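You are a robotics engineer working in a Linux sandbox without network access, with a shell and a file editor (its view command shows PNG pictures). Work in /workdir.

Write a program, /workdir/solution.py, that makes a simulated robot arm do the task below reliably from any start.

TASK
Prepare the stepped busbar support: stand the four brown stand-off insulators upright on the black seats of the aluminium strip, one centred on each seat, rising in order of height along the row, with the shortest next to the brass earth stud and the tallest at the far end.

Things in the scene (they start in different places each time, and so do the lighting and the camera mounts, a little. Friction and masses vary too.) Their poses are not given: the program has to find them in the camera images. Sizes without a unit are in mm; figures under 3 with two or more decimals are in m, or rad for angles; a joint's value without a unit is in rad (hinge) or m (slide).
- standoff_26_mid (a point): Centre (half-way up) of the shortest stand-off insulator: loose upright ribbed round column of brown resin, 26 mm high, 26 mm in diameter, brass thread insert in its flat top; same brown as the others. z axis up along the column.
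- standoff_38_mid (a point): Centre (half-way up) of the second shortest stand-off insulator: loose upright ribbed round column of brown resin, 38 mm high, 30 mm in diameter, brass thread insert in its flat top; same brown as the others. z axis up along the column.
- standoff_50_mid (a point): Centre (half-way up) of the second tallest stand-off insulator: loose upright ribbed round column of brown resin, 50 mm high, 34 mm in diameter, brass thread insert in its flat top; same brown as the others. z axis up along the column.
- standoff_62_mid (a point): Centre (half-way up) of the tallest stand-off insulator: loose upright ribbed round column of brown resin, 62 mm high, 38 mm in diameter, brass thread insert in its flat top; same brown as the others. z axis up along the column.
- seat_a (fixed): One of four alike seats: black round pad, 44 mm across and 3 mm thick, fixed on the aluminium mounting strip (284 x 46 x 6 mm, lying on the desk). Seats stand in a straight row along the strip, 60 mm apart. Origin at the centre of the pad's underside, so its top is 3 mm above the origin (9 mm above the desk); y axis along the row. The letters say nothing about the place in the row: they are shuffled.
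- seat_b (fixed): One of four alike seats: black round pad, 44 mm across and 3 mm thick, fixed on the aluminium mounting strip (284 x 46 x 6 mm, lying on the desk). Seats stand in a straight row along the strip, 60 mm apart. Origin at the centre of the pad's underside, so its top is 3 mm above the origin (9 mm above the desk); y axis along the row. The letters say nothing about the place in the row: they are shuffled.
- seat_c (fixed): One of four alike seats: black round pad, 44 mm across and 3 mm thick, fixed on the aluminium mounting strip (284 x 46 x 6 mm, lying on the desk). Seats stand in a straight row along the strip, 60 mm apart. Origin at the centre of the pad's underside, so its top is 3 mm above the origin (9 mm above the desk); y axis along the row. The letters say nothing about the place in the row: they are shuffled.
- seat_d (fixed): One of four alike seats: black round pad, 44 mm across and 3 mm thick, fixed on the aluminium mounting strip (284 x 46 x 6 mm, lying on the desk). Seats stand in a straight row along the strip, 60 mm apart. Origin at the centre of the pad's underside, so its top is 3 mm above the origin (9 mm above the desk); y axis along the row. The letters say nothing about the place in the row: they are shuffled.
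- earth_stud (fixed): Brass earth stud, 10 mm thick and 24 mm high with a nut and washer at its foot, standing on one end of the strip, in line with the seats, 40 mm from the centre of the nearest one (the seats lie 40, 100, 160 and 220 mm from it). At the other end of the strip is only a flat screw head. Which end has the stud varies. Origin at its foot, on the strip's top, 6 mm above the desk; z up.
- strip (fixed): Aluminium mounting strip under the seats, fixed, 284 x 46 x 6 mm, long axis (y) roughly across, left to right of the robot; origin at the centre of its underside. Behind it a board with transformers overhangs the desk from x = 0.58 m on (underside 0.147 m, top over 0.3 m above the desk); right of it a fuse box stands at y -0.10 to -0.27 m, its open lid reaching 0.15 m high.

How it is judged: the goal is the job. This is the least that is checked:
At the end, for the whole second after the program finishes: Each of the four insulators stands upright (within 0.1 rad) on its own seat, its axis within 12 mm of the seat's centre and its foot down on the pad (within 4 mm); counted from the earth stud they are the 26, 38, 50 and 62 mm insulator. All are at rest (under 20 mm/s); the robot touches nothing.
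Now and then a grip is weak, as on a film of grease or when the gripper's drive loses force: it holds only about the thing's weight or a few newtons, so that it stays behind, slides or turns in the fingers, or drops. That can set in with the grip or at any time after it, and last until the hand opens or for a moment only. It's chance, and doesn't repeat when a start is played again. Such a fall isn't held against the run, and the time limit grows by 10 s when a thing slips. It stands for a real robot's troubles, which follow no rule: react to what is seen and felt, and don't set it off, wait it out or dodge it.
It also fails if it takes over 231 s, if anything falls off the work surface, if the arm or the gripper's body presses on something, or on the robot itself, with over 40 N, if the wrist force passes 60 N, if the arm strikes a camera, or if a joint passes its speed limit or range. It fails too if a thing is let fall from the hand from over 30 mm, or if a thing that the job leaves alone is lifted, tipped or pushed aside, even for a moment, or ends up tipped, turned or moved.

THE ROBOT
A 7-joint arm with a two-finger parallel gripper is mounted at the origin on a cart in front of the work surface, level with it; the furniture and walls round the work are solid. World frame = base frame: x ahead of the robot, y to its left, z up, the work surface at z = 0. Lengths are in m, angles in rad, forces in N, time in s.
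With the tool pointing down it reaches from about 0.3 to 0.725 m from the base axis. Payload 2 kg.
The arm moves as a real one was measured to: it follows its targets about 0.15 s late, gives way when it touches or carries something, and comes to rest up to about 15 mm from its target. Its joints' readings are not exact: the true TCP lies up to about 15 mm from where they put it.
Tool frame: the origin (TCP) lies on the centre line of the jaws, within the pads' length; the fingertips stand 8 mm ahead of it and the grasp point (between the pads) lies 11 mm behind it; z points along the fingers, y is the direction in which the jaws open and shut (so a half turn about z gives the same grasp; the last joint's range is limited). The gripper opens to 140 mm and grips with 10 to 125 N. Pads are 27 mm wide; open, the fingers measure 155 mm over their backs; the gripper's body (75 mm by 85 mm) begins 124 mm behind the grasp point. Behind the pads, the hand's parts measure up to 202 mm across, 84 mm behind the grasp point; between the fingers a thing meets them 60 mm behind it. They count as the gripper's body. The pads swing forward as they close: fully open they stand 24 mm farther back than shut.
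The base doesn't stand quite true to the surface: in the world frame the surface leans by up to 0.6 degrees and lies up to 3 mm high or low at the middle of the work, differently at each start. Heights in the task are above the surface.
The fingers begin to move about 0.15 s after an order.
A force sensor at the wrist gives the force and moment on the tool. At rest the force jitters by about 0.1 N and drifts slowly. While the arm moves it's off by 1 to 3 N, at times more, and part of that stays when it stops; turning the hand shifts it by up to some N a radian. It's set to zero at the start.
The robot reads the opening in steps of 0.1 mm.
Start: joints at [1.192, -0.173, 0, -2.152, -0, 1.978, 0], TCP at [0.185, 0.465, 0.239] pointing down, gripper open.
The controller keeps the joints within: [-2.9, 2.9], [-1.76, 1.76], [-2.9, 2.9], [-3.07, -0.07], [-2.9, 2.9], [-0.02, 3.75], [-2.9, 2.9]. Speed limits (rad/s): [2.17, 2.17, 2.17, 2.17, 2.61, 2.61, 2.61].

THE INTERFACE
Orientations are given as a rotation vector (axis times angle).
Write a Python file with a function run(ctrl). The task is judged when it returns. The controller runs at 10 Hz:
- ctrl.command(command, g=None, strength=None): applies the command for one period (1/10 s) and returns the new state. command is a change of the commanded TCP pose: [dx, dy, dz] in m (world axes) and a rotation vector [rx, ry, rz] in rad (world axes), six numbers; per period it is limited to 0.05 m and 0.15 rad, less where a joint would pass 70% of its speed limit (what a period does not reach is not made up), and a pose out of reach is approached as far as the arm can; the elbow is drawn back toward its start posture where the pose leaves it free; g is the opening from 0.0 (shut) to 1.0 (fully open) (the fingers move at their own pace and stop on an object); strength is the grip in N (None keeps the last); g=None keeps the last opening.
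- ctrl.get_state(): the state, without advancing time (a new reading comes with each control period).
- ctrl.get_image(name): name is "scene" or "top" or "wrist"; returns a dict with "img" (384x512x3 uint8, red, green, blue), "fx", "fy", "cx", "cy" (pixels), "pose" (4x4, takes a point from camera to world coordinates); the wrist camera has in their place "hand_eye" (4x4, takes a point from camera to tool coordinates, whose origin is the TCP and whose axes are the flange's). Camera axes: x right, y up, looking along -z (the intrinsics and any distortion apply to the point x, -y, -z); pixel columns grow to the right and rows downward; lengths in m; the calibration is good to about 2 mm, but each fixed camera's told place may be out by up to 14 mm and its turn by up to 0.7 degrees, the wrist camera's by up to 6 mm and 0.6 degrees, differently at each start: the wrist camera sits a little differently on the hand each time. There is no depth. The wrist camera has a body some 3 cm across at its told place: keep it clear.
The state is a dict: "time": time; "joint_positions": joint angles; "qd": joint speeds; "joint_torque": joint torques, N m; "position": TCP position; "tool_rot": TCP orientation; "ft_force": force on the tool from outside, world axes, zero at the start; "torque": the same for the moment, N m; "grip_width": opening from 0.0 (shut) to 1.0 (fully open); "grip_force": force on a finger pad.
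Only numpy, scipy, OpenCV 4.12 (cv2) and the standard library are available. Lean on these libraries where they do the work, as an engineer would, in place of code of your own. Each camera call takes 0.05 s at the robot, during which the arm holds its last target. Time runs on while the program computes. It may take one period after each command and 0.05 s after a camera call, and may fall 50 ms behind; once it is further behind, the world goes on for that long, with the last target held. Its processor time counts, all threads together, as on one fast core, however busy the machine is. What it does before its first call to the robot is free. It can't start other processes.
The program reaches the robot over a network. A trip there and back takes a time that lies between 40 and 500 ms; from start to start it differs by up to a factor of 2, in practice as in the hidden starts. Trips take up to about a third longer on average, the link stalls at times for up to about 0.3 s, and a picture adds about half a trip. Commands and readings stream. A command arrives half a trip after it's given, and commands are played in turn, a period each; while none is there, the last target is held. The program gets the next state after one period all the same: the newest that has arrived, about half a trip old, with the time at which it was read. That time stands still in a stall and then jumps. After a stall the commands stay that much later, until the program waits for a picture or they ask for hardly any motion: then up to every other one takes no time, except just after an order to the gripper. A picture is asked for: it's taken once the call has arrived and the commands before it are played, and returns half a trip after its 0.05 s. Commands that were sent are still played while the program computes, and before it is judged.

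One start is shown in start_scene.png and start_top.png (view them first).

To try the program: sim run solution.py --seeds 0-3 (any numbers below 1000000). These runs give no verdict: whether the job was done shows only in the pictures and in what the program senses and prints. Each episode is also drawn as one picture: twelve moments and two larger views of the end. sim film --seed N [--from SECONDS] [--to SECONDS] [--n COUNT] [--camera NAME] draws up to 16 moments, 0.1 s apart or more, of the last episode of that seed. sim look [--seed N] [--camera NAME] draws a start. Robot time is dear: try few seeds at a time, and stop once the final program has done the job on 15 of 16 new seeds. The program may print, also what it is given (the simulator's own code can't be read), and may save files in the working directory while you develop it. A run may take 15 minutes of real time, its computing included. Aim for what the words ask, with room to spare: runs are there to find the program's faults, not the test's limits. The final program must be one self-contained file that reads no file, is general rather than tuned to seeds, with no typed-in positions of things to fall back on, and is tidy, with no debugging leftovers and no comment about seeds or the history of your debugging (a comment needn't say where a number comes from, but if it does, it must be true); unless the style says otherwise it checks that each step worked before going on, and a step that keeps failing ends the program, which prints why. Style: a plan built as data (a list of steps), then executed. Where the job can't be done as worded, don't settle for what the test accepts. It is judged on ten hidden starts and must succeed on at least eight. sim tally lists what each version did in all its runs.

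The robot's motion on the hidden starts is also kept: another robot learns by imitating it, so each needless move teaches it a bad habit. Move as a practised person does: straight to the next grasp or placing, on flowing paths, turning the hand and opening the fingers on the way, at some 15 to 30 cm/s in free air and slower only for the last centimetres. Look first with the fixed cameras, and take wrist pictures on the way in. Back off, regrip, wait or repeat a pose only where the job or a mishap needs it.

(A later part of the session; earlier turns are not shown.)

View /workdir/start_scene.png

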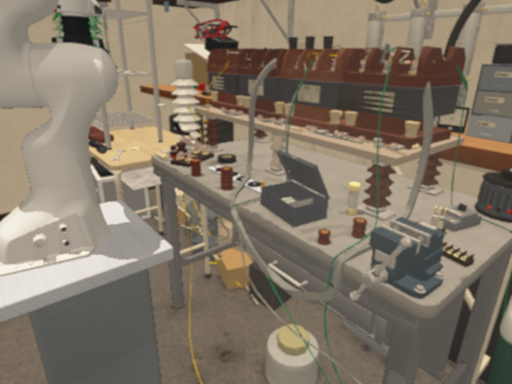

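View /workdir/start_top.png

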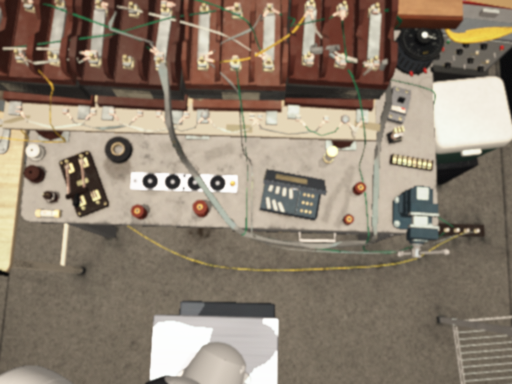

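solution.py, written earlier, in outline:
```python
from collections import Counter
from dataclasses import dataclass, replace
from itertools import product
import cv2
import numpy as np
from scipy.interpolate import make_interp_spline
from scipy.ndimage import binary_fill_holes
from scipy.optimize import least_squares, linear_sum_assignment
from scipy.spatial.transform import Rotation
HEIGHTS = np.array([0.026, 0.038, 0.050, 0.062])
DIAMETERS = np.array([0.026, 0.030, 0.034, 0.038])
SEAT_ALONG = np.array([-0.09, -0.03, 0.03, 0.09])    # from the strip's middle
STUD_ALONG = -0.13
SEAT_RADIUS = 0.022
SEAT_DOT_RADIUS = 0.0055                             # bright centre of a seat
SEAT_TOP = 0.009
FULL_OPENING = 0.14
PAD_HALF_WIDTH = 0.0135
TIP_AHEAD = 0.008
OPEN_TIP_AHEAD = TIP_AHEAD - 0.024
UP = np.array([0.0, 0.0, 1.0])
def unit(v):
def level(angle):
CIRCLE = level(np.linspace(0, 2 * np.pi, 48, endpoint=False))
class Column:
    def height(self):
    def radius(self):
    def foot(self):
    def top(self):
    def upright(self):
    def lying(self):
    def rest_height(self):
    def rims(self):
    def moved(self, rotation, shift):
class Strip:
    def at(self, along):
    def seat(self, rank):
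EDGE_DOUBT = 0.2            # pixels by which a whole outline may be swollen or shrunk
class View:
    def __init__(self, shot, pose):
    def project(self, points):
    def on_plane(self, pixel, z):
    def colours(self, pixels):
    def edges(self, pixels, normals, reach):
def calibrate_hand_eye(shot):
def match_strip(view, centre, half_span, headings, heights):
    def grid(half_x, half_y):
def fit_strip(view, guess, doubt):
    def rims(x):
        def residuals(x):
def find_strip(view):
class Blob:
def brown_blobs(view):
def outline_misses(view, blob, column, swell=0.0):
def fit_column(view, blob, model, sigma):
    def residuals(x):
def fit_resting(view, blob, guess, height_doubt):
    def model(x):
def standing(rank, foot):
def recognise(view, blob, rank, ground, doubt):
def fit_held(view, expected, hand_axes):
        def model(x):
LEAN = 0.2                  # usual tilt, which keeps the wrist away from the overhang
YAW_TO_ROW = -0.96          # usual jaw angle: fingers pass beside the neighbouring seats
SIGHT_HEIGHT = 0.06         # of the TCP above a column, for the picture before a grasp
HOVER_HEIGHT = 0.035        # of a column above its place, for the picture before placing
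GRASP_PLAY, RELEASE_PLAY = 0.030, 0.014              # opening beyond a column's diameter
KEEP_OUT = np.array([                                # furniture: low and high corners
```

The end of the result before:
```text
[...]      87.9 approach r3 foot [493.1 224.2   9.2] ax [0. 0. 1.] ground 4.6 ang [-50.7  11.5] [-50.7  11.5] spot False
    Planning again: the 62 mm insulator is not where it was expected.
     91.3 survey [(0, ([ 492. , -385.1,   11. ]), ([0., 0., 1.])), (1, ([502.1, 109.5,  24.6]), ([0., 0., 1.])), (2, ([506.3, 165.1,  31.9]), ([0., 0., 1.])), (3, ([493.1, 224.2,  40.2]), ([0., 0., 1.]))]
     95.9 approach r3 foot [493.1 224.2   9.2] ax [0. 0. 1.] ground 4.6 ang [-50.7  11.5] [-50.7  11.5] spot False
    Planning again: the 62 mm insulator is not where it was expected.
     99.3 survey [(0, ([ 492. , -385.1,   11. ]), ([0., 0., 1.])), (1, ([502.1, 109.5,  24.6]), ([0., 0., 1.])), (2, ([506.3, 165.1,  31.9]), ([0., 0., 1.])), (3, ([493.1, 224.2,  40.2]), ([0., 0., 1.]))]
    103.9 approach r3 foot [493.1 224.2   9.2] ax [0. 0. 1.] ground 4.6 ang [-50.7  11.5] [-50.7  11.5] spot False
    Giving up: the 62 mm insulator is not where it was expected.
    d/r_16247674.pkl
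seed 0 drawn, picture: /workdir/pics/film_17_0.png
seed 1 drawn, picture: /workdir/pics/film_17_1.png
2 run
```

```bash
cd /workdir; cat > an5.py <<'E'
import pickle,glob,sys
from solution import *
np.set_printoptions(precision=1,suppress=True,linewidth=200)
def load(f):
    log,pics=pickle.load(open(f,'rb'))
    F=joint_frames(START_JOINTS)[-1]; p=F[:3,3].copy(); r=Rotation.from_matrix(F[:3,:3]); out=[]
    for tag,c,g,s in log:
        p=p+c[:3]; r=Rotation.from_rotvec(c[3:])*r; out.append((tag,p,r,s))
    return out,pics
def jac(q):
    F=joint_frames(q);o,a=F[:,:3,3],F[:,:3,2]; return np.hstack([np.cross(a,o[-1]-o),a]).T
if __name__=='__main__':
  L,pics=load(sys.argv[1])
  for tag,p,r,s in L[int(sys.argv[2]):int(sys.argv[3])]:
    e=np.r_[s['position']-p,(Rotation.from_rotvec(s['tool_rot'])*r.inv()).as_rotvec()]
    print(tag[:5],round(s['time'],2),p*1e3,s['position']*1e3,np.linalg.pinv(jac(s['joint_positions']))@e*1e3,s['ft_force'],round(np.abs(s['qd']).max(),3),round(s['grip_width']*140,1))
  I=[c['img'] for c in pics][2:14]; I+=[I[0]*0]*(12-len(I))
  cv2.imwrite('d/w.png',np.vstack([np.hstack(I[3*k:3*k+3]) for k in range(4)])[...,::-1])
E
python3 an5.py d/r_16191704.pkl 30 112; python3 an5.py d/r_16247674.pkl 0 0
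```

View /workdir/d/w.png

```text
appro 4.41 [407.7  63.8 199.5] [353.7 146.1 231.4] [ 189.6  -82.4   13.1   29.    94.9 -105.2 -273.1] [-0.7  0.3  0.7] 0.677 70.9
appro 4.52 [417.9  45.6 182.5] [361.2 131.5 228.6] [ 174.3 -104.3   47.8   50.4  104.1 -153.8 -178.1] [ 0.5 -0.8 -0.4] 0.632 68.4
appro 4.62 [424.9  33.  162.6] [368.9 116.9 224. ] [ 154.5 -123.5   70.1   76.2  108.6 -206.3 -102.5] [ 0.4 -1.7  0.3] 0.575 68.0
appro 4.71 [428.   27.4 144.9] [376.6 102.5 218.4] [ 130.1 -137.4   76.2   96.7  105.2 -246.9  -53.7] [-0.3 -2.2  1. ] 0.481 68.0
appro 4.82 [429.1  25.4 132.9] [386.8  83.7 210.1] [  96.7 -140.3   69.5  102.4   91.  -261.1  -17.4] [ 0.3 -1.2 -0.1] 0.417 68.0
appro 4.92 [429.3  25.  126. ] [397.8  64.7 199.9] [  66.3 -130.9   52.1   98.1   73.2 -250.    -8.3] [ 1.1 -1.   1.6] 0.413 68.0
appro 5.01 [429.5  24.8 122.8] [407.7  47.4 185.8] [  41.3 -112.3   30.9   82.8   57.2 -216.5  -12.5] [ 2.3 -3.   1.3] 0.558 68.0
appro 5.11 [429.5  24.7 122. ] [414.8  33.1 165.6] [  20.9  -81.5   11.2   56.5   42.6 -161.5  -16.1] [-0.3 -3.2 -1. ] 0.598 68.0
appro 5.22 [429.5  24.7 122. ] [418.2  26.6 143.9] [  11.   -43.8    0.    31.2   32.2 -103.   -18.3] [ 1.9 -3.6 -0.7] 0.478 68.0
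appro 5.32 [429.5  24.7 122. ] [419.6  26.4 130. ] [  9.4 -16.1  -2.7  17.9  27.  -64.4 -19.2] [ 0.7 -1.8 -2.2] 0.294 68.0
grasp 6.04 [429.5  24.7 120.9] [423.   26.8 121.8] [  8.    0.2  -5.   10.9  23.3 -33.8 -19.9] [ 0.4 -1.5  0.1] 0.001 68.0
grasp 6.13 [429.8  24.4 116.4] [423.   26.8 121.8] [  9.6  -9.   -5.   15.6  27.2 -47.5 -23.7] [ 0.3 -1.4  0.1] 0.002 68.0
grasp 6.24 [431.5  22.5 106.4] [423.   26.8 121.8] [ 15.1 -31.7  -5.   24.1  39.6 -79.3 -33.5] [ 0.2 -1.  -0.1] 0.002 68.0
grasp 6.33 [435.2  18.4  91.4] [423.   26.8 121.8] [  25.3  -68.    -4.9   35.    61.8 -128.   -49.3] [ 0.5 -1.4 -0. ] 0.001 68.0
grasp 6.44 [438.   15.3  74.6] [423.   26.8 121.7] [  34.3 -105.9   -5.    49.3   82.1 -180.8  -65.5] [ 0.2 -1.2  0. ] 0.011 68.0
grasp 6.54 [438.1  15.2  60.7] [422.8  26.8 120.9] [  38.1 -133.1   -5.6   61.8   91.7 -218.9  -76.5] [ 0.1 -1.6  0.6] 0.07 68.0
grasp 6.63 [438.1  15.2  51.8] [422.5  26.3 117.8] [  40.2 -150.1   -6.9   62.8   96.8 -234.7  -83.7] [ 0.1 -1.1  1.1] 0.199 68.0
grasp 6.74 [438.1  15.2  45.7] [423.   23.6 108.7] [  38.5 -153.8   -8.3   49.8   94.6 -222.1  -86.1] [-0.1 -1.3  1.7] 0.395 68.0
grasp 6.84 [438.1  15.2  41.5] [424.8  19.2  94.5] [  32.1 -140.    -9.2   31.8   85.5 -188.1  -83.1] [ 0.8 -2.   1.6] 0.512 68.0
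grasp 6.94 [438.1  15.2  39.6] [426.5  15.5  77.2] [  23.5 -107.9   -8.7   15.2   72.4 -140.9  -73.7] [ 0.3 -1.6  0.6] 0.488 68.0
grasp 7.04 [438.1  15.2  39.2] [427.5  14.6  61.3] [ 16.5 -68.7  -6.2   6.2  59.3 -96.7 -60.2] [ 0.3 -2.1 -0. ] 0.401 68.0
grasp 7.13 [438.1  15.2  39.2] [428.4  15.1  50.9] [ 12.4 -39.7  -3.6   3.7  48.9 -67.5 -48. ] [-0.1 -1.1  0.2] 0.263 68.0
grasp 7.24 [438.1  15.2  39.2] [429.3  15.4  44. ] [  9.3 -19.7  -1.7   2.7  38.5 -46.7 -36.7] [ 0.8 -1.  -0.9] 0.135 68.0
grasp 7.34 [438.1  15.2  39.2] [430.2  15.3  41.3] [  7.3 -11.3  -1.    2.4  31.4 -36.9 -29.9] [ 0.8 -1.9 -0. ] 0.066 68.0
grasp 7.43 [438.1  15.2  39.2] [430.7  15.   40.5] [  6.3  -8.6  -0.9   2.3  27.6 -32.9 -26.4] [ 0.4 -1.5  0.1] 0.026 68.0
grasp 7.54 [438.1  15.2  39.2] [431.1  15.   40.6] [  6.   -8.4  -0.7   2.3  26.  -31.7 -25. ] [ 0.7 -0.9  0.2] 0.012 67.0
grasp 7.64 [438.1  15.2  39.2] [431.2  15.   40.6] [  6.   -8.4  -0.6   2.3  25.8 -31.5 -24.5] [ 0.7 -1.3  0.2] 0.011 53.2
grasp 7.73 [438.1  15.2  39.2] [431.2  15.1  40.6] [  6.   -8.4  -0.6   2.3  25.6 -31.5 -24.4] [ 0.7 -1.2  0.3] 0.008 44.1
grasp 7.83 [438.1  15.2  39.2] [431.9  15.2  40.9] [  6.   -8.6  -0.6   2.8  25.3 -30.5 -24.2] [ 0.1 -1.5  1.8] 0.008 36.7
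grasp 7.94 [438.1  15.2  39.2] [432.1  15.2  41. ] [  5.9  -8.7  -0.6   2.9  25.  -30.3 -24.1] [ 0.  -1.2  2.5] 0.008 35.8
carry 8.04 [438.1  15.3  40.3] [432.1  15.2  41. ] [  5.4  -5.7  -0.5   2.6  22.7 -27.1 -22.1] [-0.2 -1.3  2.3] 0.006 35.8
carry 8.13 [438.2  15.4  44.9] [432.1  15.2  41.1] [  3.1   6.5  -0.6   1.   13.7 -13.9 -14. ] [ 0.2 -1.6  2. ] 0.008 35.8
carry 8.24 [438.7  16.4  55.3] [432.1  15.2  41. ] [-2.8 33.3 -1.6 -3.8 -7.1 16.6  3.2] [-0.  -1.4  2.4] 0.008 35.8
carry 8.33 [441.   20.6  71.7] [432.1  15.2  41.1] [-15.1  70.5  -6.6 -17.6 -41.2  66.9  25.7] [ 0.1 -1.8  2.1] 0.006 35.8
carry 8.44 [447.3  31.9  90. ] [432.1  15.2  41.1] [-36.1  99.6 -20.5 -48.2 -82.9 128.8  39.1] [-0.2 -1.3  2.2] 0.005 35.8
carry 8.54 [457.9  51.2 103.5] [432.2  15.3  41.1] [ -63.5  100.7  -44.6  -96.  -119.6  183.9   29.7] [ 0.1 -1.6  1.1] 0.004 35.8
carry 8.64 [470.8  74.5 109.8] [433.4  15.7  42. ] [ -91.6   73.7  -73.7 -150.2 -144.   222.3   -0. ] [-0.5 -2.6 -1.7] 0.046 35.8
carry 8.73 [484.4  99.  111.1] [439.   17.2  47. ] [-116.5   21.1 -102.9 -203.3 -154.   245.3  -43.4] [ 1.1 -1.5 -1.6] 0.123 35.8
carry 8.83 [497.6 123.  110.3] [447.4  20.3  60.4] [-130.2  -59.9 -127.5 -250.4 -136.1  236.4  -96.7] [-0.2 -2.4 -3.2] 0.394 35.8
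carry 8.93 [509.5 144.5 108. ] [456.4  28.9  80.6] [-124.  -156.7 -141.1 -282.7  -93.5  191.  -150. ] [-2.1 -3.4 -0.3] 0.544 35.8
carry 9.04 [518.6 161.  103.9] [466.6  49.2 102. ] [ -96.5 -237.9 -134.4 -290.1  -41.1  130.  -186.7] [-0.4 -3.2  2. ] 0.489 35.8
carry 9.14 [523.8 170.4  98.2] [475.   73.8 115.2] [ -67.5 -275.  -111.9 -276.2   -2.3   83.5 -188.7] [ 1.  -1.8  1.9] 0.494 35.8
carry 9.24 [525.4 173.2  93.3] [483.9  99.1 120.4] [ -44.4 -263.8  -78.7 -240.1   18.6   55.5 -159.6] [-0.1 -1.1 -0.1] 0.565 35.8
carry 9.34 [525.5 173.5  91.5] [494.5 123.4 118.7] [ -29.8 -213.5  -46.3 -189.6   26.3   45.5 -119.3] [ 0.7 -0.8 -0.1] 0.639 35.8
carry 9.44 [525.5 173.5  91.1] [505.6 145.5 112.9] [ -20.2 -148.6  -21.8 -133.    27.1   40.6  -82.3] [ 0.3 -0.1  1.4] 0.647 35.8
carry 9.54 [525.5 173.5  91.1] [514.9 162.8 105. ] [-12.7 -87.2  -6.5 -80.5  24.8  35.6 -53.8] [ 1.4 -0.3 -1.9] 0.545 35.8
carry 9.64 [525.5 173.5  91.1] [520.6 173.4  96.4] [ -7.6 -40.4   0.7 -43.4  22.5  32.5 -35.7] [ 2.6 -1.7 -0.3] 0.371 35.8
set_d 10.32 [525.5 173.5  90.1] [524.4 177.1  87.4] [ -5.7  -3.9   2.1 -14.6  19.1  25.1 -23.8] [ 0.2 -1.7 -0.8] 0.007 35.8
set_d 10.42 [524.6 173.5  85.7] [524.4 176.9  87.4] [ -7.   -9.4   2.7  -9.   25.2  15.2 -31.6] [ 0.2 -1.5 -0.4] 0.002 35.8
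set_d 10.52 [522.  173.4  78.6] [524.5 176.9  87.4] [-10.2 -15.5   3.4   3.8  37.6  -1.2 -48.9] [ 0.3 -1.3 -0.7] 0.001 35.8
set_d 10.62 [520.  173.3  70.7] [524.5 176.9  87.4] [-12.7 -24.6   4.5  15.1  49.5 -19.2 -64.6] [ 0.3 -1.4 -0.6] 0.001 35.8
set_d 10.71 [520.  173.3  64. ] [524.5 176.8  87.4] [-13.  -36.    5.9  19.5  56.1 -34.2 -71.4] [ 0.3 -1.5 -0.8] 0.022 35.8
set_d 10.82 [520.  173.3  59.2] [524.4 176.7  87.2] [-13.  -43.8   6.7  22.5  59.8 -45.  -74.9] [ 0.3 -1.7 -0.4] 0.052 35.8
set_d 10.91 [520.  173.3  56.6] [522.9 176.5  85.3] [-12.2 -46.2   7.5  22.1  60.6 -50.8 -72.6] [ 1.8 -1.9  0. ] 0.078 35.8
set_d 11.01 [520.  173.3  56.1] [518.1 175.2  79.1] [ -9.4 -41.7   8.   14.5  53.8 -51.8 -60.8] [ 0.6 -1.7 -0.3] 0.148 35.8
set_d 11.12 [520.  173.3  56.1] [512.2 173.   70.2] [ -5.8 -31.    8.1   5.9  42.7 -50.8 -44.5] [-0.9 -2.3 -1.3] 0.123 35.8
set_d 11.21 [520.  173.3  56.1] [510.5 172.1  63.8] [ -4.5 -20.    7.4   2.7  35.4 -44.1 -35.3] [-0.4 -0.6 -1.7] 0.121 35.8
set_d 11.32 [520.  173.3  56.1] [511.1 171.5  58.4] [ -4.8  -8.7   5.9   2.2  29.7 -33.9 -29.6] [-0.1 -2.  -1.1] 0.084 35.8
set_d 11.42 [520.  173.3  56.1] [511.7 171.2  55.8] [ -5.3  -3.1   4.9   2.2  27.  -28.  -27.4] [ 0.3 -2.2 -1.5] 0.053 35.8
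set_d 11.52 [520.  173.3  56.1] [512.1 171.2  55.4] [ -5.2  -2.    4.6   2.2  25.8 -26.3 -26.3] [ 0.3 -1.5 -0.6] 0.05 35.8
set_d 11.62 [520.  173.3  56.1] [512.3 171.5  55.5] [ -4.7  -2.    4.6   2.3  24.7 -25.7 -25.4] [ 0.1 -1.4 -0.9] 0.05 35.8
set_d 11.71 [520.  173.3  56.1] [512.4 171.5  55.5] [ -4.4  -1.9   4.6   2.4  23.6 -25.6 -24.6] [ 0.3 -1.4 -0.5] 0.048 35.8
set_d 11.82 [520.  173.3  56.1] [512.6 171.4  55.5] [ -4.1  -1.8   4.4   2.4  22.4 -25.7 -23.8] [ 0.5 -1.6 -1. ] 0.045 35.8
set_d 11.92 [520.  173.3  56.1] [512.7 171.2  55.6] [ -4.   -1.8   4.1   2.5  21.3 -25.6 -23.1] [ 0.8 -1.5 -0.6] 0.043 35.8
set_d 12.02 [520.  173.3  56.1] [512.8 171.   55.6] [ -3.8  -1.7   3.9   2.5  20.3 -25.6 -22.4] [ 0.6 -1.5 -1.1] 0.042 35.8
set_d 12.12 [520.  173.3  56.1] [513.  170.9  55.6] [ -3.6  -1.7   3.8   2.6  19.3 -25.6 -21.7] [ 0.7 -1.4 -0.8] 0.041 35.8
set_d 12.22 [520.  173.3  56.1] [513.1 170.8  55.6] [ -3.4  -1.6   3.6   2.7  18.4 -25.7 -21.1] [ 0.3 -1.2 -0.8] 0.038 35.8
set_d 12.32 [520.  173.3  56.1] [513.2 170.7  55.7] [ -3.2  -1.6   3.5   2.7  17.5 -25.7 -20.5] [ 0.5 -1.3 -1. ] 0.036 35.8
set_d 12.41 [520.  173.3  56.1] [513.3 170.6  55.7] [ -3.   -1.5   3.3   2.8  16.7 -25.7 -19.9] [-0.  -1.2 -0.9] 0.035 35.8
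set_d 12.51 [520.  173.3  55.3] [513.4 170.5  55.7] [ -2.9  -3.    3.3   3.1  16.5 -27.5 -20.1] [ 0.4 -1.  -0.8] 0.033 35.8
set_d 12.61 [520.  173.3  54.5] [513.5 170.4  55.8] [ -2.8  -4.5   3.4   3.5  16.4 -29.2 -20.3] [ 0.4 -1.3 -0.6] 0.034 35.8
set_d 12.72 [520.  173.3  53.7] [513.6 170.3  55.8] [ -2.6  -5.9   3.4   3.9  16.3 -31.  -20.5] [ 0.3 -1.2 -1. ] 0.032 35.8
set_d 12.82 [520.  173.3  52.9] [513.6 170.2  55.8] [ -2.5  -7.4   3.5   4.3  16.2 -32.8 -20.8] [ 0.4 -1.3 -1. ] 0.03 35.8
set_d 12.92 [520.  173.3  52.1] [513.7 170.1  55.8] [ -2.4  -8.8   3.5   4.6  16.1 -34.6 -21.1] [ 0.4 -1.4 -0.8] 0.031 35.8
set_d 13.02 [520.  173.3  51.3] [513.8 170.   55.9] [ -2.3 -10.3   3.6   5.   16.1 -36.4 -21.3] [ 0.8 -1.4 -0.7] 0.029 35.8
set_d 13.11 [520.  173.3  50.5] [513.9 169.9  55.8] [ -2.2 -11.7   3.6   5.3  16.1 -38.  -21.6] [ 0.6 -1.2 -0.7] 0.028 35.8
set_d 13.22 [520.  173.3  49.7] [513.8 169.9  55.2] [ -2.2 -12.3   3.6   5.1  16.  -38.4 -21.9] [ 0.3 -1.5 -0.4] 0.028 35.8
set_d 13.32 [520.  173.3  48.9] [513.7 169.8  54.3] [ -2.3 -12.2   3.7   4.9  16.  -38.3 -22.1] [ 0.4 -2.  -0.7] 0.027 35.8
set_d 13.42 [520.  173.3  48.1] [513.7 169.8  53.3] [ -2.4 -11.9   3.7   4.8  15.9 -38.1 -22.4] [ 0.1 -1.2 -0.6] 0.026 35.8
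set_d 13.52 [520.  173.3  47.3] [513.8 169.8  52.5] [ -2.5 -11.7   3.8   5.   15.9 -38.  -22.8] [-0.  -0.9 -0.4] 0.025 35.8
set_d 13.62 [520.  173.3  46.5] [513.8 169.8  51.9] [ -2.5 -12.    3.8   5.1  15.9 -38.5 -23.1] [-0.6 -1.6  1.4] 0.026 35.8
relea 13.71 [520.  173.3  46.5] [514.  169.8  51.9] [ -2.4 -12.    3.7   5.2  15.4 -38.3 -22.7] [-0.1 -1.8  1.2] 0.025 35.8
```

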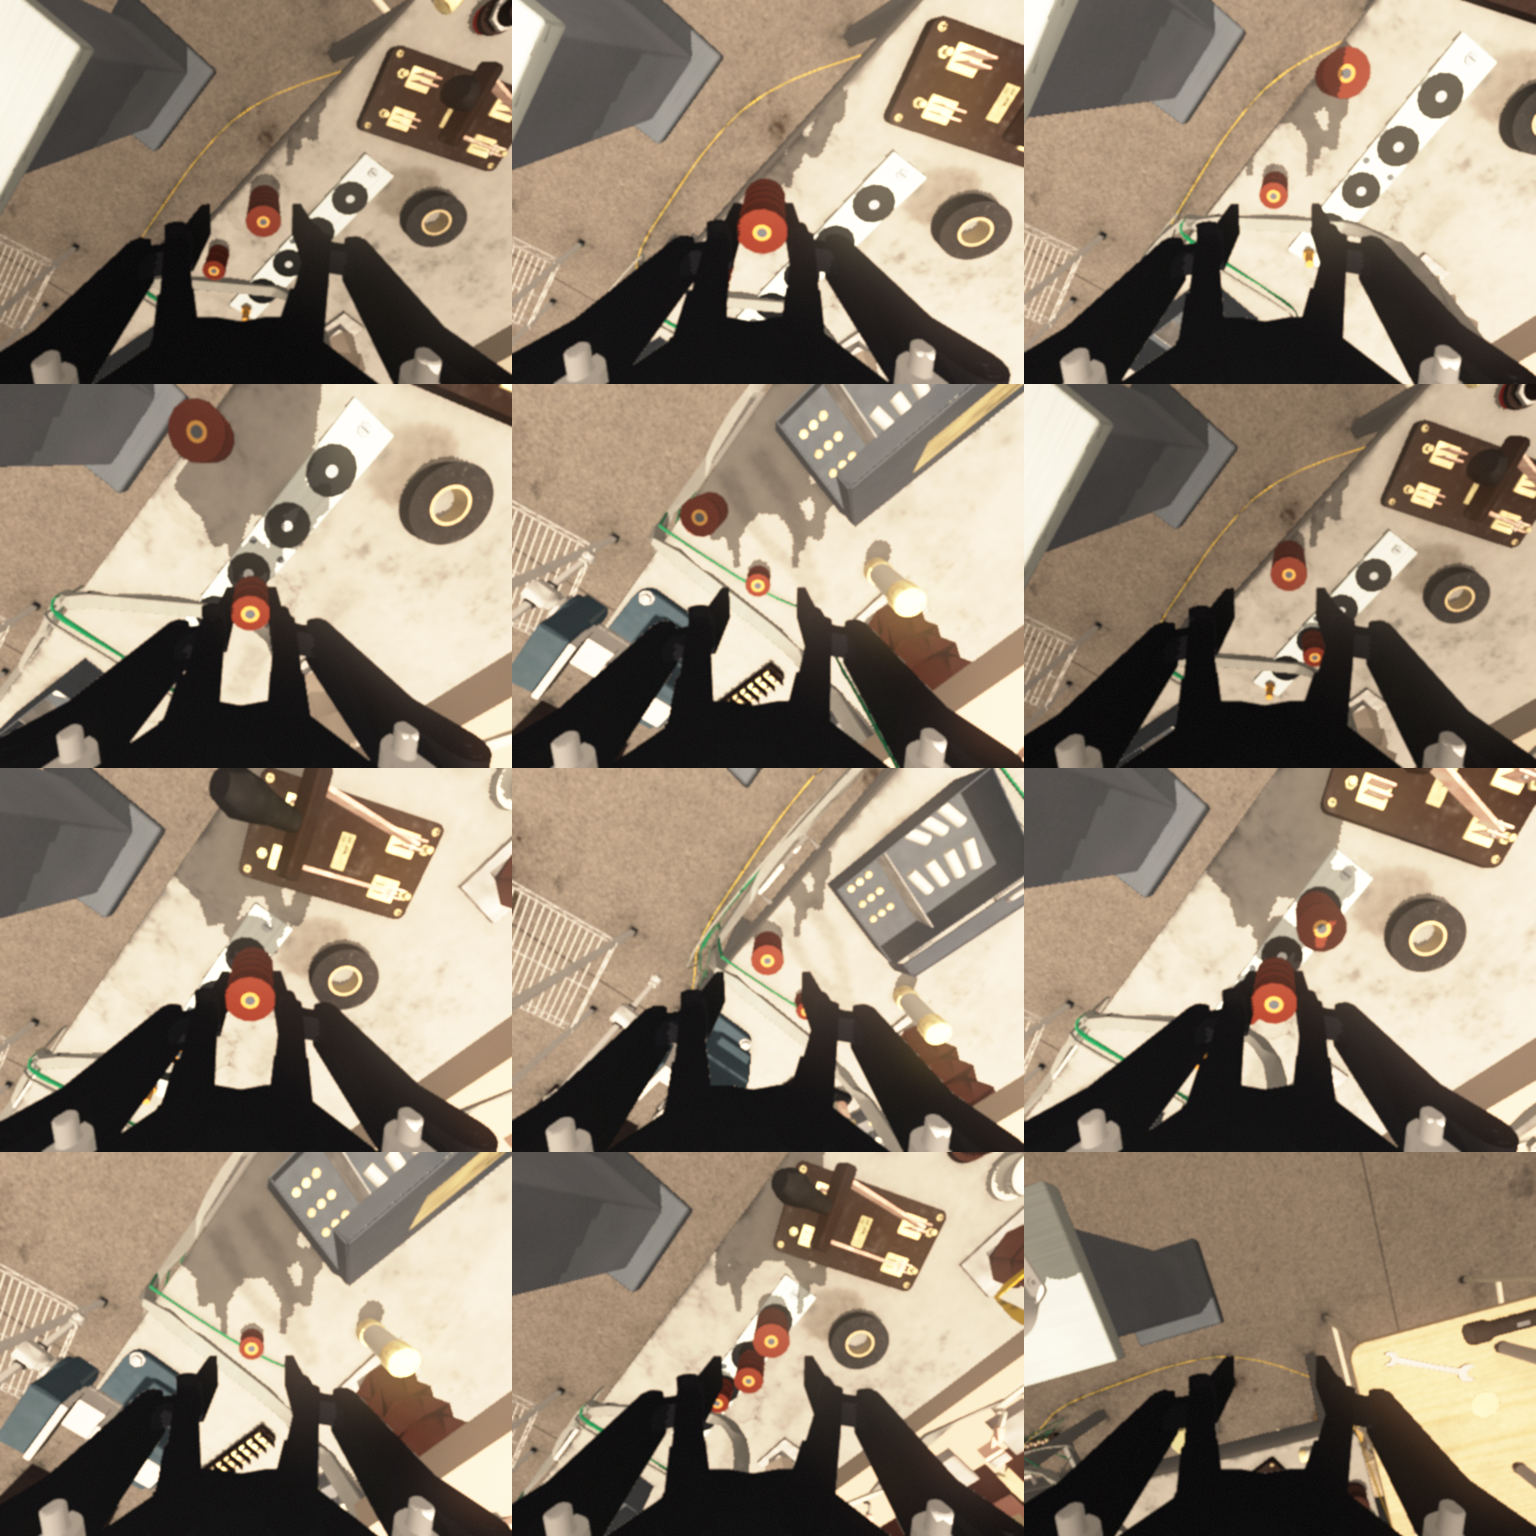

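```bash
cd /workdir; cat > an6.py <<'E'
from an5 import *
def loade(f):
    log,pics=pickle.load(open(f,'rb')); F=joint_frames(START_JOINTS)[-1]; s0=pics[0]['s0']
    dp=F[:3,3]-s0['position']; dr=Rotation.from_rotvec(s0['tool_rot']).inv()*Rotation.from_matrix(F[:3,:3])
    return [('e',q+dp,Rotation.from_rotvec(r)*dr,s) for q,r,g,s in log]
RUNS=[loade(f) for f in sorted(glob.glob('d/e_*'))]+[load(f)[0] for f in sorted(glob.glob('d/r_*'))[:2]]
if __name__=='__main__':
  for L,rng in ((RUNS[0],range(20,215,5)),(RUNS[2],range(30,330,5))):
    for i in rng:
      tag,p,r,s=L[i]; q=s['joint_positions']; J=jac(q); n=np.linalg.svd(J)[2][-1]; n*=np.sign(n[2])
      e=np.r_[s['position']-p,(Rotation.from_rotvec(s['tool_rot'])*r.inv()).as_rotvec()]
      print(tag[:5],i,round(s['time'],1),np.round(q[[0,1,2,4]]*1e3),'null',round(n@s['qd']*1e3),round(n@(START_JOINTS-q)*1e3),np.round(s['qd']*1e3),np.linalg.pinv(J)@e*1e3 if np.abs(e).max()<.04 and np.abs(e[:3]).max()<.012 else '')
E
python3 an6.py
```

```text
e 20 3.1 [ 762. -310.  -65. -175.] null 63 -10 [-373.   11.  -13. -125. -135.  188.  782.] 
e 25 4.7 [ 609. -249.  -67. -223.] null -1 -83 [ 0.  1. -1. -2. -1. -0.  1.] 
e 30 5.2 [ 605. -223.  -64. -227.] null 38 -108 [-39. 165.  24. -73. -35. 209.  45.] 
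e 35 5.7 [ 587. -182.  -50. -234.] null 34 -165 [-24.   0.  25.   1.   0.   5.  -0.] [  5.4  -1.4  -4.    4.9  23.1 -27.4 -23.3]
e 40 6.2 [ 576. -182.  -38. -234.] null 30 -181 [-22.   1.  21.  -1.  -0.  -0.  -1.] [  4.9  -1.5  -3.4   5.   20.2 -27.5 -21.2]
e 45 7.3 [ 560. -182.  -22. -234.] null 2 -203 [-1.  0.  2. -1.  0.  1. -0.] 
e 50 7.8 [ 529. -176.  -29. -237.] null 94 -227 [-231.  112. -139.  157.  -24.   68. -270.] 
e 55 8.3 [ 456.  -71.  -84. -238.] null 13 -379 [ 0. 35. 19. 22. -2.  1.  1.] [ -1.1  -7.9  -0.1  -6.4   3.5 -16.7  14.9]
e 60 8.8 [ 456.  -70.  -80. -238.] null 9 -383 [-5. -1.  9. -2. -2. -1.  0.] [  0.9  -7.2   1.9  -5.5   3.4 -16.7  15.1]
e 65 11.0 [ 436.  -70.  -59. -238.] null 0 -412 [ 1.  1. -0.  1. -1.  1. -2.] [  1.2 -12.8   2.3  -2.9   3.1 -24.9  14.4]
e 70 11.5 [ 434.  -68.  -58. -238.] null 24 -417 [-18.  53.  15.  -6.  -0.  34.   1.] 
e 75 12.0 [ 421.   17.  -53. -246.] null 16 -529 [-14.  47.   9.  -1.  -9.  57.   1.] [  0.8  -1.8   1.5   2.8  19.8 -28.8 -13.1]
e 80 12.5 [ 417.   18.  -48. -247.] null 13 -537 [-9.  0.  9.  0. -1. -1.  2.] [  0.9  -0.9   1.6   2.8  19.5 -24.9 -13.3]
e 85 13.0 [ 413.   18.  -44. -247.] null 10 -543 [-6.  0.  8.  0.  0. -0. -1.] [  0.9  -0.9   1.7   2.7  19.6 -24.8 -13.4]
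e 90 14.0 [ 409.   18.  -40. -247.] null 3 -548 [-3. -0.  2. -1.  0.  3. -0.] [  2.5 -11.9   3.2 -11.3  17.6 -22.4  -8.3]
e 95 14.5 [ 405.   18.  -39. -247.] null 7 -552 [-6.  2.  3.  8.  1. -0. -1.] [  1.  -12.9   1.6  -8.3  17.5 -21.1  -8. ]
e 100 15.0 [ 402.   18.  -37. -247.] null 5 -555 [-4.  1.  4.  0.  0. -2. -2.] [  1.  -12.9   1.6  -7.6  17.6 -21.1  -8.1]
e 105 15.5 [ 401.   18.  -36. -247.] null 5 -557 [-4.  0.  4.  1.  0. -2. -1.] [ -2.8 -16.4  -2.  -12.5  17.5 -18.6 -15.1]
e 110 16.0 [ 400.   18.  -29. -247.] null 14 -562 [-0.  4. 19.  9.  0.  0.  0.] [ -0.9 -17.5  -0.  -12.4  17.9 -17.8 -17.7]
e 115 16.5 [ 400.   20.  -27. -247.] null 1 -566 [-0. -1.  1. -0. -1. -0.  1.] [  0.2 -15.6   1.1 -10.5  18.  -17.7 -17.7]
e 120 17.0 [ 400.   20.  -27. -247.] null 2 -566 [-1.  0.  2.  0. -1.  0. -2.] [  1.7  -7.3   2.7   0.4  19.  -20.6 -15.8]
e 125 17.5 [ 399.   20.  -27. -247.] null 10 -567 [-13.   0.   1.  -2.   1.  -1.   0.] [  2.6   1.1   3.5  11.3  20.  -23.5 -13.8]
e 130 18.0 [ 396.   20.  -27. -247.] null -1 -570 [ 1.  1. -1.  1. -1.  0. -1.] [  1.1   1.1   1.9   7.4  19.8 -23.5 -13.8]
e 135 19.1 [ 396.   20.  -27. -247.] null 1 -570 [-1. -1.  0.  1.  1. -0.  1.] [ 0.2 23.6  0.7  2.4 11.5  3.5 -5.1]
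e 140 19.6 [ 396.   14.  -27. -247.] null 0 -562 [   1. -103.    1.   44.   -1.    2.    1.] 
e 145 20.1 [ 382.  -66.  -24. -247.] null 106 -477 [-198. -163.  -66. -234.   -1.   -7. -230.] 
e 150 21.7 [ 246. -320. -129. -254.] null 4 -220 [  1.  -2.  -1.   0.   1.  -1. -23.] 
e 155 22.8 [ 181. -496. -152. -254.] null 1 -191 [-1. -0.  1. -1. -0.  1. -1.] 
e 160 23.3 [  51. -492. -274. -268.] null 178 -243 [-405.   68. -477.  152.  -58.   16. -784.] 
e 165 24.4 [ -64. -431. -299. -261.] null 0 -387 [ 1.  2.  2. -1. -2.  2.  0.] 
e 170 24.9 [-112. -415. -309. -255.] null 261 -438 [-330.  165. -198.  171.   47.   81. -527.] 
e 175 25.9 [-249. -204. -440. -144.] null 1 -657 [ 1.  1.  1. -0.  0. -0. -3.] 
e 180 26.4 [-285. -120. -412.  -96.] null 209 -725 [-124.  349.  105. -149.  157.  447. -110.] 
e 185 26.9 [-347.  -69. -353.  -67.] null 167 -826 [-117.    1.  118.    0.   16.    2.  -12.] [ -1.2   2.1   4.2   1.9 -23.  -19.   28.2]
e 190 27.4 [-397.  -69. -302.  -61.] null 66 -897 [-47.  -0.  45.   1.   6.   0.  -5.] [ -1.3   0.9   4.2   1.9 -23.4 -19.2  28.3]
e 195 29.2 [-470.  -69. -229.  -52.] null -1 -1000 [ 2.  2.  0.  0.  1.  0. -0.] 
e 200 29.7 [-480.    8. -204.  -16.] null 98 -1038 [-39. 586. 103. 707. 161.   2. -46.] 
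e 205 30.1 [-507.  188. -169.   13.] null 79 -1029 [-65.  -9.  52.  27.   1. -53.  -4.] [ 10.   -1.9  -7.  -19.1 -29.8  36.1  34. ]
e 210 30.7 [-529.  188. -146.   13.] null 41 -1060 [-29.   1.  31.  -1.  -1.   2.  -1.] [  8.1  -1.4  -5.5 -15.4 -23.   30.7  29. ]
appro 30 4.4 [ 470. -595.   19. -128.] null 19 -76 [-356.   58.   60.   -2. -102.   41.  677.] 
appro 35 4.9 [ 275. -486.   15. -202.] null 92 -178 [-361.  388. -165.  -28. -192.  413.    9.] 
grasp 40 6.0 [ 200. -306.  -30. -261.] null 1 -298 [ 0. -0.  1.  1. -0.  0. -0.] [  8.    0.2  -5.   10.9  23.3 -33.8 -19.9]
grasp 45 6.5 [ 198. -305.  -28. -261.] null 36 -300 [-29.   4.  20. -51.  -1.  70.   1.] 
grasp 50 7.0 [ 146. -164.  -13. -353.] null 38 -461 [ -81.  401.   47.   -5. -194.  361.  198.] 
grasp 55 7.5 [ 128. -101.   -1. -395.] null 15 -568 [-11.  -1.  12.   0.  -5.   4.   7.] [  6.   -8.4  -0.7   2.3  26.  -31.7 -25. ]
carry 60 8.0 [ 124. -101.    3. -396.] null 8 -573 [-6.  1.  6.  1. -2.  1.  0.] [  5.4  -5.7  -0.5   2.6  22.7 -27.1 -22.1]
carry 65 8.5 [ 121. -101.    7. -396.] null 3 -577 [ 0.  1.  4.  4. -1.  1.  0.] 
carry 70 9.0 [ 148. -169.   65. -332.] null 48 -528 [ 228.   -6.  277.  489.  236. -464.   61.] 
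carry 75 9.5 [ 249.   51.  156. -311.] null -84 -846 [150. 545.  13. 491.   1. -73. 194.] 
set_d 80 10.6 [ 282.  135.  136. -311.] null -1 -914 [ 1. -1. -1. -1. -1.  1. -0.] 
set_d 85 11.1 [ 311.  156.  116. -328.] null -77 -908 [ 84. 119. -63. -45. -82.  31. 123.] 
set_d 90 11.6 [ 338.  185.   86. -340.] null -68 -908 [ 50.   1. -48.   0.   0.   4.   1.] [ -4.7  -2.    4.6   2.3  24.7 -25.7 -25.4]
set_d 95 12.1 [ 359.  185.   64. -340.] null -56 -877 [ 41.  -1. -41.   2.  -1.   4.  -1.] [ -3.6  -1.7   3.8   2.6  19.3 -25.6 -21.7]
set_d 100 12.6 [ 377.  185.   47. -340.] null -45 -852 [ 34.  -1. -32.  -0.  -1.   0.   0.] [ -2.8  -4.5   3.4   3.5  16.4 -29.2 -20.3]
set_d 105 13.1 [ 392.  185.   32. -340.] null -37 -831 [ 26.   3. -28.  -3.   1.   9.   1.] [ -2.2 -11.7   3.6   5.3  16.1 -38.  -21.6]
set_d 110 13.6 [ 405.  192.   18. -340.] null -34 -822 [ 24.  -2. -26.   2.   1.   5.   3.] [ -2.5 -12.    3.8   5.1  15.9 -38.5 -23.1]
relea 115 14.1 [ 416.  192.    7. -340.] null -28 -807 [ 21.  -1. -20.  -1.  -1.   2.  -0.] [ -1.7 -12.    3.5   4.8  13.  -38.  -21.1]
appro 120 14.6 [ 424.  199.   -3. -340.] null -22 -804 [ 15.   1. -17.   0.  -1.   2.   0.] 
appro 125 15.1 [ 433.  164.   -7. -339.] null -35 -749 [  57. -362.   -0.   28.   37. -317.   -0.] 
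appro 130 15.6 [ 504.  -82.   34. -298.] null -14 -399 [ 120. -320.  115. -520.   -2.   -2.  247.] 
grasp 135 16.7 [ 514. -112.   44. -298.] null 0 -349 [-1.  0.  0.  1. -1. -1. -1.] 
grasp 140 17.2 [ 514.  -73.   44. -298.] null -1 -398 [  0. 349.  -0. -66.  -1. 416. 100.] 
grasp 145 17.7 [ 514.   55.   34. -308.] null -3 -599 [  1.  34.  -7.  -1. -31.  49.  34.] [  0.6  -9.    4.1   2.7  26.4 -35.1 -25.8]
grasp 150 18.2 [ 514.   57.   32. -311.] null -3 -601 [ 3. -1. -2. -0. -1. -4.  1.] [ -0.1  -7.6   3.1   2.9  23.6 -30.7 -23.1]
carry 155 18.7 [ 514.   57.   31. -311.] null -4 -600 [-0.  1. -5.  1. -1.  0.  0.] 
carry 160 19.2 [ 515.   24.   19. -311.] null -92 -533 [   1. -332. -126.  116.   -0. -341. -182.] 
carry 165 19.7 [ 413.  -63. -116. -308.] null 59 -381 [-268.  123. -216.  115.   -3.    1. -480.] 
set_d 170 20.8 [ 360.   22. -140. -308.] null 0 -520 [ 2. -1.  2.  0. -0.  0. -0.] 
set_d 175 21.3 [ 341.   37. -135. -272.] null 60 -556 [-120.  131.   -1.    8.  300.  136. -393.] 
set_d 180 21.8 [ 310.  104. -121. -223.] null 38 -675 [-27.  24.  28.  14.   1.  19.  -0.] [  6.2 -10.5  -2.6  -8.9 -26.7 -22.2  29. ]
set_d 185 22.2 [ 296.  105. -108. -223.] null 33 -694 [-24.  -2.  23.  -0.  -2.  -1.  -1.] [  5.4  -9.9  -2.8  -6.6 -24.4 -21.5  27.3]
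set_d 190 22.8 [ 285.  105.  -97. -223.] null 28 -710 [-21.   0.  19.   0.  -0.   3.  -0.] [  5.1  -9.8  -2.5  -6.7 -22.4 -21.3  25.8]
set_d 195 23.3 [ 276.  105.  -88. -223.] null 24 -722 [-18.   0.  16.  -1.  -2.  -1.   1.] [  5.  -18.5  -1.9  -5.4 -18.9 -31.1  22.4]
relea 200 23.8 [ 269.  106.  -81. -223.] null 17 -734 [-13.   1.  11.  -1.  -1.   1.  -0.] [  4.8 -22.2  -1.5  -4.6 -16.4 -36.5  20. ]
appro 205 24.3 [ 263.  115.  -76. -223.] null 13 -754 [-12.  43.   9.   1.   1.  35.  -1.] [  4.7  -9.6  -1.8  -5.2 -16.1 -24.2  20.5]
appro 210 24.8 [ 258.  118.  -71. -223.] null 14 -765 [-11.  -1.   9.  30.   0.  -0.  -0.] 
appro 215 25.3 [ 228.  -19.  -70. -209.] null 134 -611 [-202. -623.  -18.   47.   48. -620. -331.] 
appro 220 25.8 [  97. -228. -160. -206.] null 122 -455 [-308. -213. -244. -115.   -3.  -20. -523.] 
appro 225 26.3 [ -66. -274. -286. -243.] null 151 -471 [-330.    1. -256.    2.  -41.  118. -547.] 
appro 230 26.8 [-215. -183. -409. -235.] null 201 -575 [-222.  548. -142.   -5.  184.  537. -451.] 
grasp 235 28.0 [-321.    2. -347. -162.] null 5 -826 [-2.  1.  4.  2.  2.  0.  1.] [  2.6 -10.5   2.3  10.3 -29.  -43.2  32.8]
grasp 240 28.5 [-339.    4. -329. -160.] null 151 -853 [-122.   64.   92.  -87.   19.  187.  -27.] 
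grasp 245 29.0 [-406.  140. -283. -143.] null 117 -1014 [-89. 175. 106.   1.  30. 188.  -1.] [ 13.7 -30.3 -11.9  -2.1 -39.3 -53.2  38.6]
grasp 250 29.5 [-446.  158. -244. -141.] null 83 -1074 [-63.  -1.  62.  -1.  -0.   1.   0.] [ 10.6 -10.7  -8.5  -3.  -23.7 -27.7  28.8]
grasp 255 30.0 [-475.  158. -217. -141.] null 69 -1113 [-54.   0.  50.   3.   0.   0.  -0.] [  7.1 -10.   -5.3  -2.5 -13.1 -24.2  21.3]
grasp 260 30.5 [-498.  158. -194. -141.] null 40 -1144 [-30.   1.  29.   2.  -1.   1.  -0.] [  4.2  -9.3  -2.6  -1.7  -4.3 -23.6  14.9]
grasp 265 31.0 [-515.  158. -179. -141.] null 52 -1166 [-40.   1.  38.   1.  -1.  -1.  -1.] [  2.3  -8.9  -0.7  -1.1   1.8 -23.3  10.5]
grasp 270 31.5 [-532.  158. -159. -141.] null 45 -1192 [-34.  -0.  31.  -0.  -5.  -1.   1.] [  1.7  -8.4   3.   -1.1   8.7 -22.8   5.5]
grasp 275 32.0 [-548.  158. -145. -146.] null 37 -1213 [-26.  -1.  27.  -0.  -9.  -0.  -1.] [  0.5  -8.    3.6  -1.2   9.9 -22.5   1.1]
appro 280 32.7 [-565.  158. -129. -151.] null 21 -1236 [-16.   1.  15.   0.  -2.   0.   1.] 
appro 285 33.2 [-574.   66. -111. -152.] null 59 -1214 [  -1. -575.   73.  125.    0. -658.    2.] 
appro 290 33.7 [-556. -222.   -6. -152.] null 36 -1090 [ 181. -348.  359.  -71.   -2. -378.  460.] 
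appro 295 34.2 [-440. -310.  178. -138.] null -43 -1016 [ 264. -115.  356.  -45.   65. -115.  560.] 
appro 300 34.7 [-302. -322.  348. -120.] null -113 -962 [ 273.   55.  323.  140.   -0. -100.  593.] 
appro 305 35.2 [-164. -162.  488. -155.] null -230 -1092 [ 291.  505.  191.  362. -267.  -30.  670.] 
grasp 310 36.3 [  -2.   42.  430. -272.] null -3 -1204 [-0.  0. -5.  0. -0.  3. -1.] [ -2.6 -15.4   0.4  -3.5  28.5 -13.9 -29.5]
grasp 315 36.8 [  23.   47.  404. -276.] null -201 -1174 [ 149.   93. -146.  -22.  -78.    5.   93.] 
grasp 320 37.3 [ 102.  186.  317. -367.] null -185 -1249 [ 146.  159. -163.    0.  -91.  158.   92.] [ -9.  -21.4   9.6   6.7  46.5 -49.9 -45.9]
grasp 325 37.8 [ 167.  201.  251. -376.] null -151 -1176 [ 109.    2. -111.   -0.    0.   10.    0.] [ -4.   -3.3   4.6   5.7  21.2 -29.8 -23.5]
```

```bash
cd /workdir; cat > an7.py <<'E'
from an6 import *
def targets(L,k,mode):
    q=START_JOINTS.copy();Q=[]
    for tag,p,r,s in L:
        for it in range(3):
            F=joint_frames(q);J=jac(q);Ji=np.linalg.pinv(J)
            e=np.r_[p-F[-1,:3,3],(r*Rotation.from_matrix(F[-1,:3,:3].T)).as_rotvec()]
            q=q+Ji@e+(it==0)*k*(np.eye(7)-Ji@J)@((START_JOINTS-q)*mode)
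        Q.append(q)
    return np.array(Q)
def rests(L):
    o=[]
    for i in range(8,len(L)):
        s=L[i][3]
        if abs(s['ft_force'][2])>1.2: continue
        if s['time']-L[i-1][3]['time']>.5 and np.abs(s['qd']).max()<.02: o.append((i,i-1,1))
        elif np.linalg.norm(L[i][1]-L[i-8][1])<1e-4 and np.abs(s['qd'][[1,3,5]]).max()<.01 and i%2: o.append((i,i-5,0))
    return o
RS=[rests(L) for L in RUNS]
def play(Q,b):
    q=Q[0].copy();o=[]
    for t in Q: q=np.clip(q,t-b,t+b);o.append(q)
    return np.array(o)
b0=np.array([6,5,5,7,24,25,22])*1e-3
for mode,ks in (([0,0,1,0,0,0,0],(.06,.08,.1,.12)),([0,0,1,0,1,0,0],(.08,))):
  for k in ks:
    QS=[targets(L,k,np.array(mode)) for L in RUNS]
    Js=[[jac(L[i][3]['joint_positions']) for i,j,_ in R] for L,R in zip(RUNS,RS)]
    def res(x,full=False):
        o=[];oq=[]
        for L,R,Q,JJ in zip(RUNS,RS,QS,Js):
            P=play(Q,x[:7])+x[7:]
            for (i,j,pic),J in zip(R,JJ):
                d=P[j]-L[i][3]['joint_positions']; o.append(J@d*[1,1,1,.1,.1,.1]*1e3)
                if pic: oq.append(d*1e3)
        return (np.array(o),np.array(oq)) if full else np.r_[np.ravel(o),x[7:]*300]
    f=least_squares(res,np.r_[b0,np.zeros(7)],x_scale=1e-3,loss='soft_l1');o,oq=res(f.x,1)
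    print(mode,k,f.x*1e3,len(o),'cart',o.std(0).round(2).tolist(),np.abs(o).max(0),'joint',np.sqrt((oq**2).mean(0)),'nomodel',res(np.zeros(14),1)[0].std(0))
E
python3 an7.py
```

```text
[0, 0, 1, 0, 0, 0, 0] 0.06 [ 0.8 -5.9 -3.   1.1 21.7 14.1 20.1  4.2  0.  -0.  -4.1 -2.1 -4.   0.8] 151 cart [1.2, 1.18, 1.64, 0.47, 0.36, 0.6] [4.6 5.5 4.8 2.8 1.3 2.2] joint [38.7  6.7 38.4  7.  12.1 10.4 12.2] nomodel [2.4 3.3 1.2 0.9 0.8 0.8]
[0, 0, 1, 0, 0, 0, 0] 0.08 [ 2.  -7.3  1.   1.  21.3 13.8 20.1  2.1  1.3 -1.1 -4.2 -1.7 -4.   1. ] 151 cart [1.2, 1.24, 1.65, 0.47, 0.37, 0.58] [4.6 5.7 5.1 2.6 1.2 2.2] joint [27.7  6.9 26.6  7.   8.4 10.2  9.9] nomodel [2.4 3.3 1.2 1.  0.8 0.8]
[0, 0, 1, 0, 0, 0, 0] 0.1 [ 3.7 -6.2  3.   0.5 20.2 13.3 20.5  0.8 -0.   0.4 -4.3 -1.6 -4.   2.1] 151 cart [1.27, 1.32, 1.66, 0.47, 0.39, 0.6] [5.1 7.  5.5 2.6 1.3 2.3] joint [46.8  7.7 45.4  7.3 10.3 10.4 10.9] nomodel [2.4 3.4 1.2 1.  0.8 0.8]
[0, 0, 1, 0, 0, 0, 0] 0.12 [ 1.3 -6.5  0.7  0.5 20.  13.4 20.1  2.4 -0.  -1.  -4.7 -1.5 -3.3  2.2] 151 cart [1.25, 1.29, 1.65, 0.49, 0.4, 0.63] [5.  7.6 5.5 2.9 1.4 2.6] joint [70.9  8.6 69.4  7.5 14.8 10.4 13.4] nomodel [2.5 3.4 1.2 1.  0.9 0.8]
[0, 0, 1, 0, 1, 0, 0] 0.08 [ 1.7 -6.2  1.6  0.4 20.8 13.4 21.4  3.2  0.  -1.6 -4.3 -1.6 -4.   1.5] 151 cart [1.32, 0.96, 1.66, 0.37, 0.42, 0.59] [5.2 4.5 5.3 1.7 1.3 2.3] joint [32.5  7.6 31.2  7.5  9.  11.   9.7] nomodel [2.4 3.3 1.2 1.  0.8 0.8]
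```

```bash
cd /workdir; cat > an8.py <<'E'
exec(open('an7.py').read().split('def play')[0])
import multiprocessing as mp
KQ=np.array([40,30,50,25,35,25,10.]);DQ=np.array([4,6,5,5,3,2,1.]);DX=np.array([37]*3+[2]*3)
def sim(Q,JQ,X):
    # X: batch of params
    f=np.abs(X[:,:7]);c=X[:,7:14];kx=np.c_[np.repeat(X[:,14:15]*400,3,1),np.repeat(X[:,15:16]*15,3,1)]
    q=np.tile(Q[0],(len(X),1));o=[];d=0*q
    for t,J in zip(Q,JQ):
        K=np.einsum('ki,bk,kj->bij',J,kx,J)+np.diag(KQ); A=K+(J.T@(DX[:,None]*J)+np.diag(DQ))*X[:,16,None,None]/.1
        tau=np.einsum('bij,bj->bi',K,t-q)+c
        for it in range(12):
            for j in range(7):
                r=tau[:,j]-(A[:,j]*d).sum(1)+A[:,j,j]*d[:,j]; d[:,j]=(r-np.clip(r,-f[:,j],f[:,j]))/A[:,j,j]
        q=q+d;o.append(q)
    return np.array(o)
def job(a):
    mode,k=a
    QS=[];ID=[]
    for L in RUNS:
        Q=targets(L,k,np.array(mode));E=[];I=[]
        for i,q in enumerate(Q):
            n=5 if i+1<len(L) and L[i+1][3]['time']-L[i][3]['time']>.5 else 1
            E+=[q]*n;I.append(len(E)-1)
        QS.append(np.array(E));ID.append(I)
    JQ=[[jac(q) for q in Q] for Q in QS]
    def res(X,full=False):
        o=[];oq=[]
        for L,R,Q,JJ,I in zip(RUNS,RS,QS,JQ,ID):
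            P=sim(Q,JJ,X)
            for (i,j,pic) in R:
                jj=I[j]+(0 if pic else 1); s=L[i][3]
                e=np.r_[s['position']-L[i-1][1],(Rotation.from_rotvec(s['tool_rot'])*L[i-1][2].inv()).as_rotvec()]
                o.append(((P[jj]-Q[jj])@JJ[jj].T-e)*[1,1,1,.1,.1,.1]*1e3)
                if pic: oq.append((P[jj,0]-s['joint_positions'])*1e3)
        o=np.array(o)
        return (o[:,0],np.array(oq)) if full else np.c_[o.transpose(1,0,2).reshape(len(X),-1),X[:,7:14]*5]
    def J(x):
        r=res(np.vstack([x,x+np.eye(17)*.01]));return (r[1:]-r[0]).T/.01
    f=least_squares(lambda x:res(x[None])[0],np.r_[.5,.9,.5,1,.8,.3,.3,np.zeros(7),1,1,.6],J,loss='soft_l1',max_nfev=15);o,oq=res(f.x[None],1)
    print(mode,k,f.x.round(2).tolist(),'cart',np.sqrt((o**2).mean(0)).round(2).tolist(),np.abs(o).max(0),'joint',np.sqrt((oq**2).mean(0)))
mp.Pool(4).map(job,[([0,0,1,0,0,0,0],.075),([0,0,1,0,1,0,0],.07),([0,0,1,0,0,0,0],.06),([0,0,1,0,.3,0,0],.075)])
E
OMP_NUM_THREADS=1 python3 an8.py
```

```text
[0, 0, 1, 0, 1, 0, 0] 0.07 [0.3, 0.0, 0.26, -0.01, 0.86, 0.8, 0.25, 0.02, 0.01, 0.04, -0.41, -0.08, 0.04, 0.02, 0.22, 0.15, -0.09] cart [1.11, 1.21, 1.12, 0.25, 0.4, 0.53] [3.  4.1 3.2 0.7 1.4 2.6] joint [15.4  6.6 16.4  7.1  4.5  7.4  7.9]
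[0, 0, 1, 0, 0.3, 0, 0] 0.075 [0.14, 0.04, 0.1, 0.01, 0.84, 0.74, 0.24, 0.01, -0.06, 0.07, -0.27, -0.09, 0.05, 0.02, 0.11, 0.15, 0.02] cart [1.08, 1.23, 1.21, 0.33, 0.39, 0.52] [2.6 4.6 4.1 1.6 1.4 2. ] joint [17.1  6.5 16.3  6.9  5.6  7.7  7.6]
[0, 0, 1, 0, 0, 0, 0] 0.075 [0.13, -0.02, 0.05, 0.01, 0.86, 0.78, 0.23, -0.02, -0.02, 0.08, -0.37, -0.1, 0.03, 0.02, 0.19, 0.15, 0.05] cart [1.02, 1.29, 1.16, 0.38, 0.38, 0.59] [2.2 4.4 3.6 2.  1.4 1.8] joint [25.1  6.4 24.   7.   9.   7.8  9. ]
[0, 0, 1, 0, 0, 0, 0] 0.06 [0.15, 0.01, -0.01, 0.02, 0.9, 0.84, 0.24, 0.01, 0.08, 0.03, -0.53, -0.11, -0.02, 0.02, 0.29, 0.2, 0.07] cart [1.03, 1.36, 1.17, 0.38, 0.35, 0.59] [2.2 4.9 3.8 2.1 1.2 1.7] joint [38.4  6.1 36.7  7.  12.9  8.  11.3]
/workdir/an8.py:13: RuntimeWarning: overflow encountered in multiply
  r=tau[:,j]-(A[:,j]*d).sum(1)+A[:,j,j]*d[:,j]; d[:,j]=(r-np.clip(r,-f[:,j],f[:,j]))/A[:,j,j]
numpy/_core/_methods.py:51: RuntimeWarning: invalid value encountered in reduce
  return umr_sum(a, axis, dtype, out, keepdims, initial, where)
numpy/_core/_methods.py:51: RuntimeWarning: overflow encountered in reduce
  return umr_sum(a, axis, dtype, out, keepdims, initial, where)
numpy/_core/_methods.py:51: RuntimeWarning: invalid value encountered in reduce
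  return umr_sum(a, axis, dtype, out, keepdims, initial, where)
/workdir/an8.py:33: RuntimeWarning: overflow encountered in multiply
  o.append(((P[jj]-Q[jj])@JJ[jj].T-e)*[1,1,1,.1,.1,.1]*1e3)
/workdir/an8.py:13: RuntimeWarning: overflow encountered in add
  r=tau[:,j]-(A[:,j]*d).sum(1)+A[:,j,j]*d[:,j]; d[:,j]=(r-np.clip(r,-f[:,j],f[:,j]))/A[:,j,j]
```

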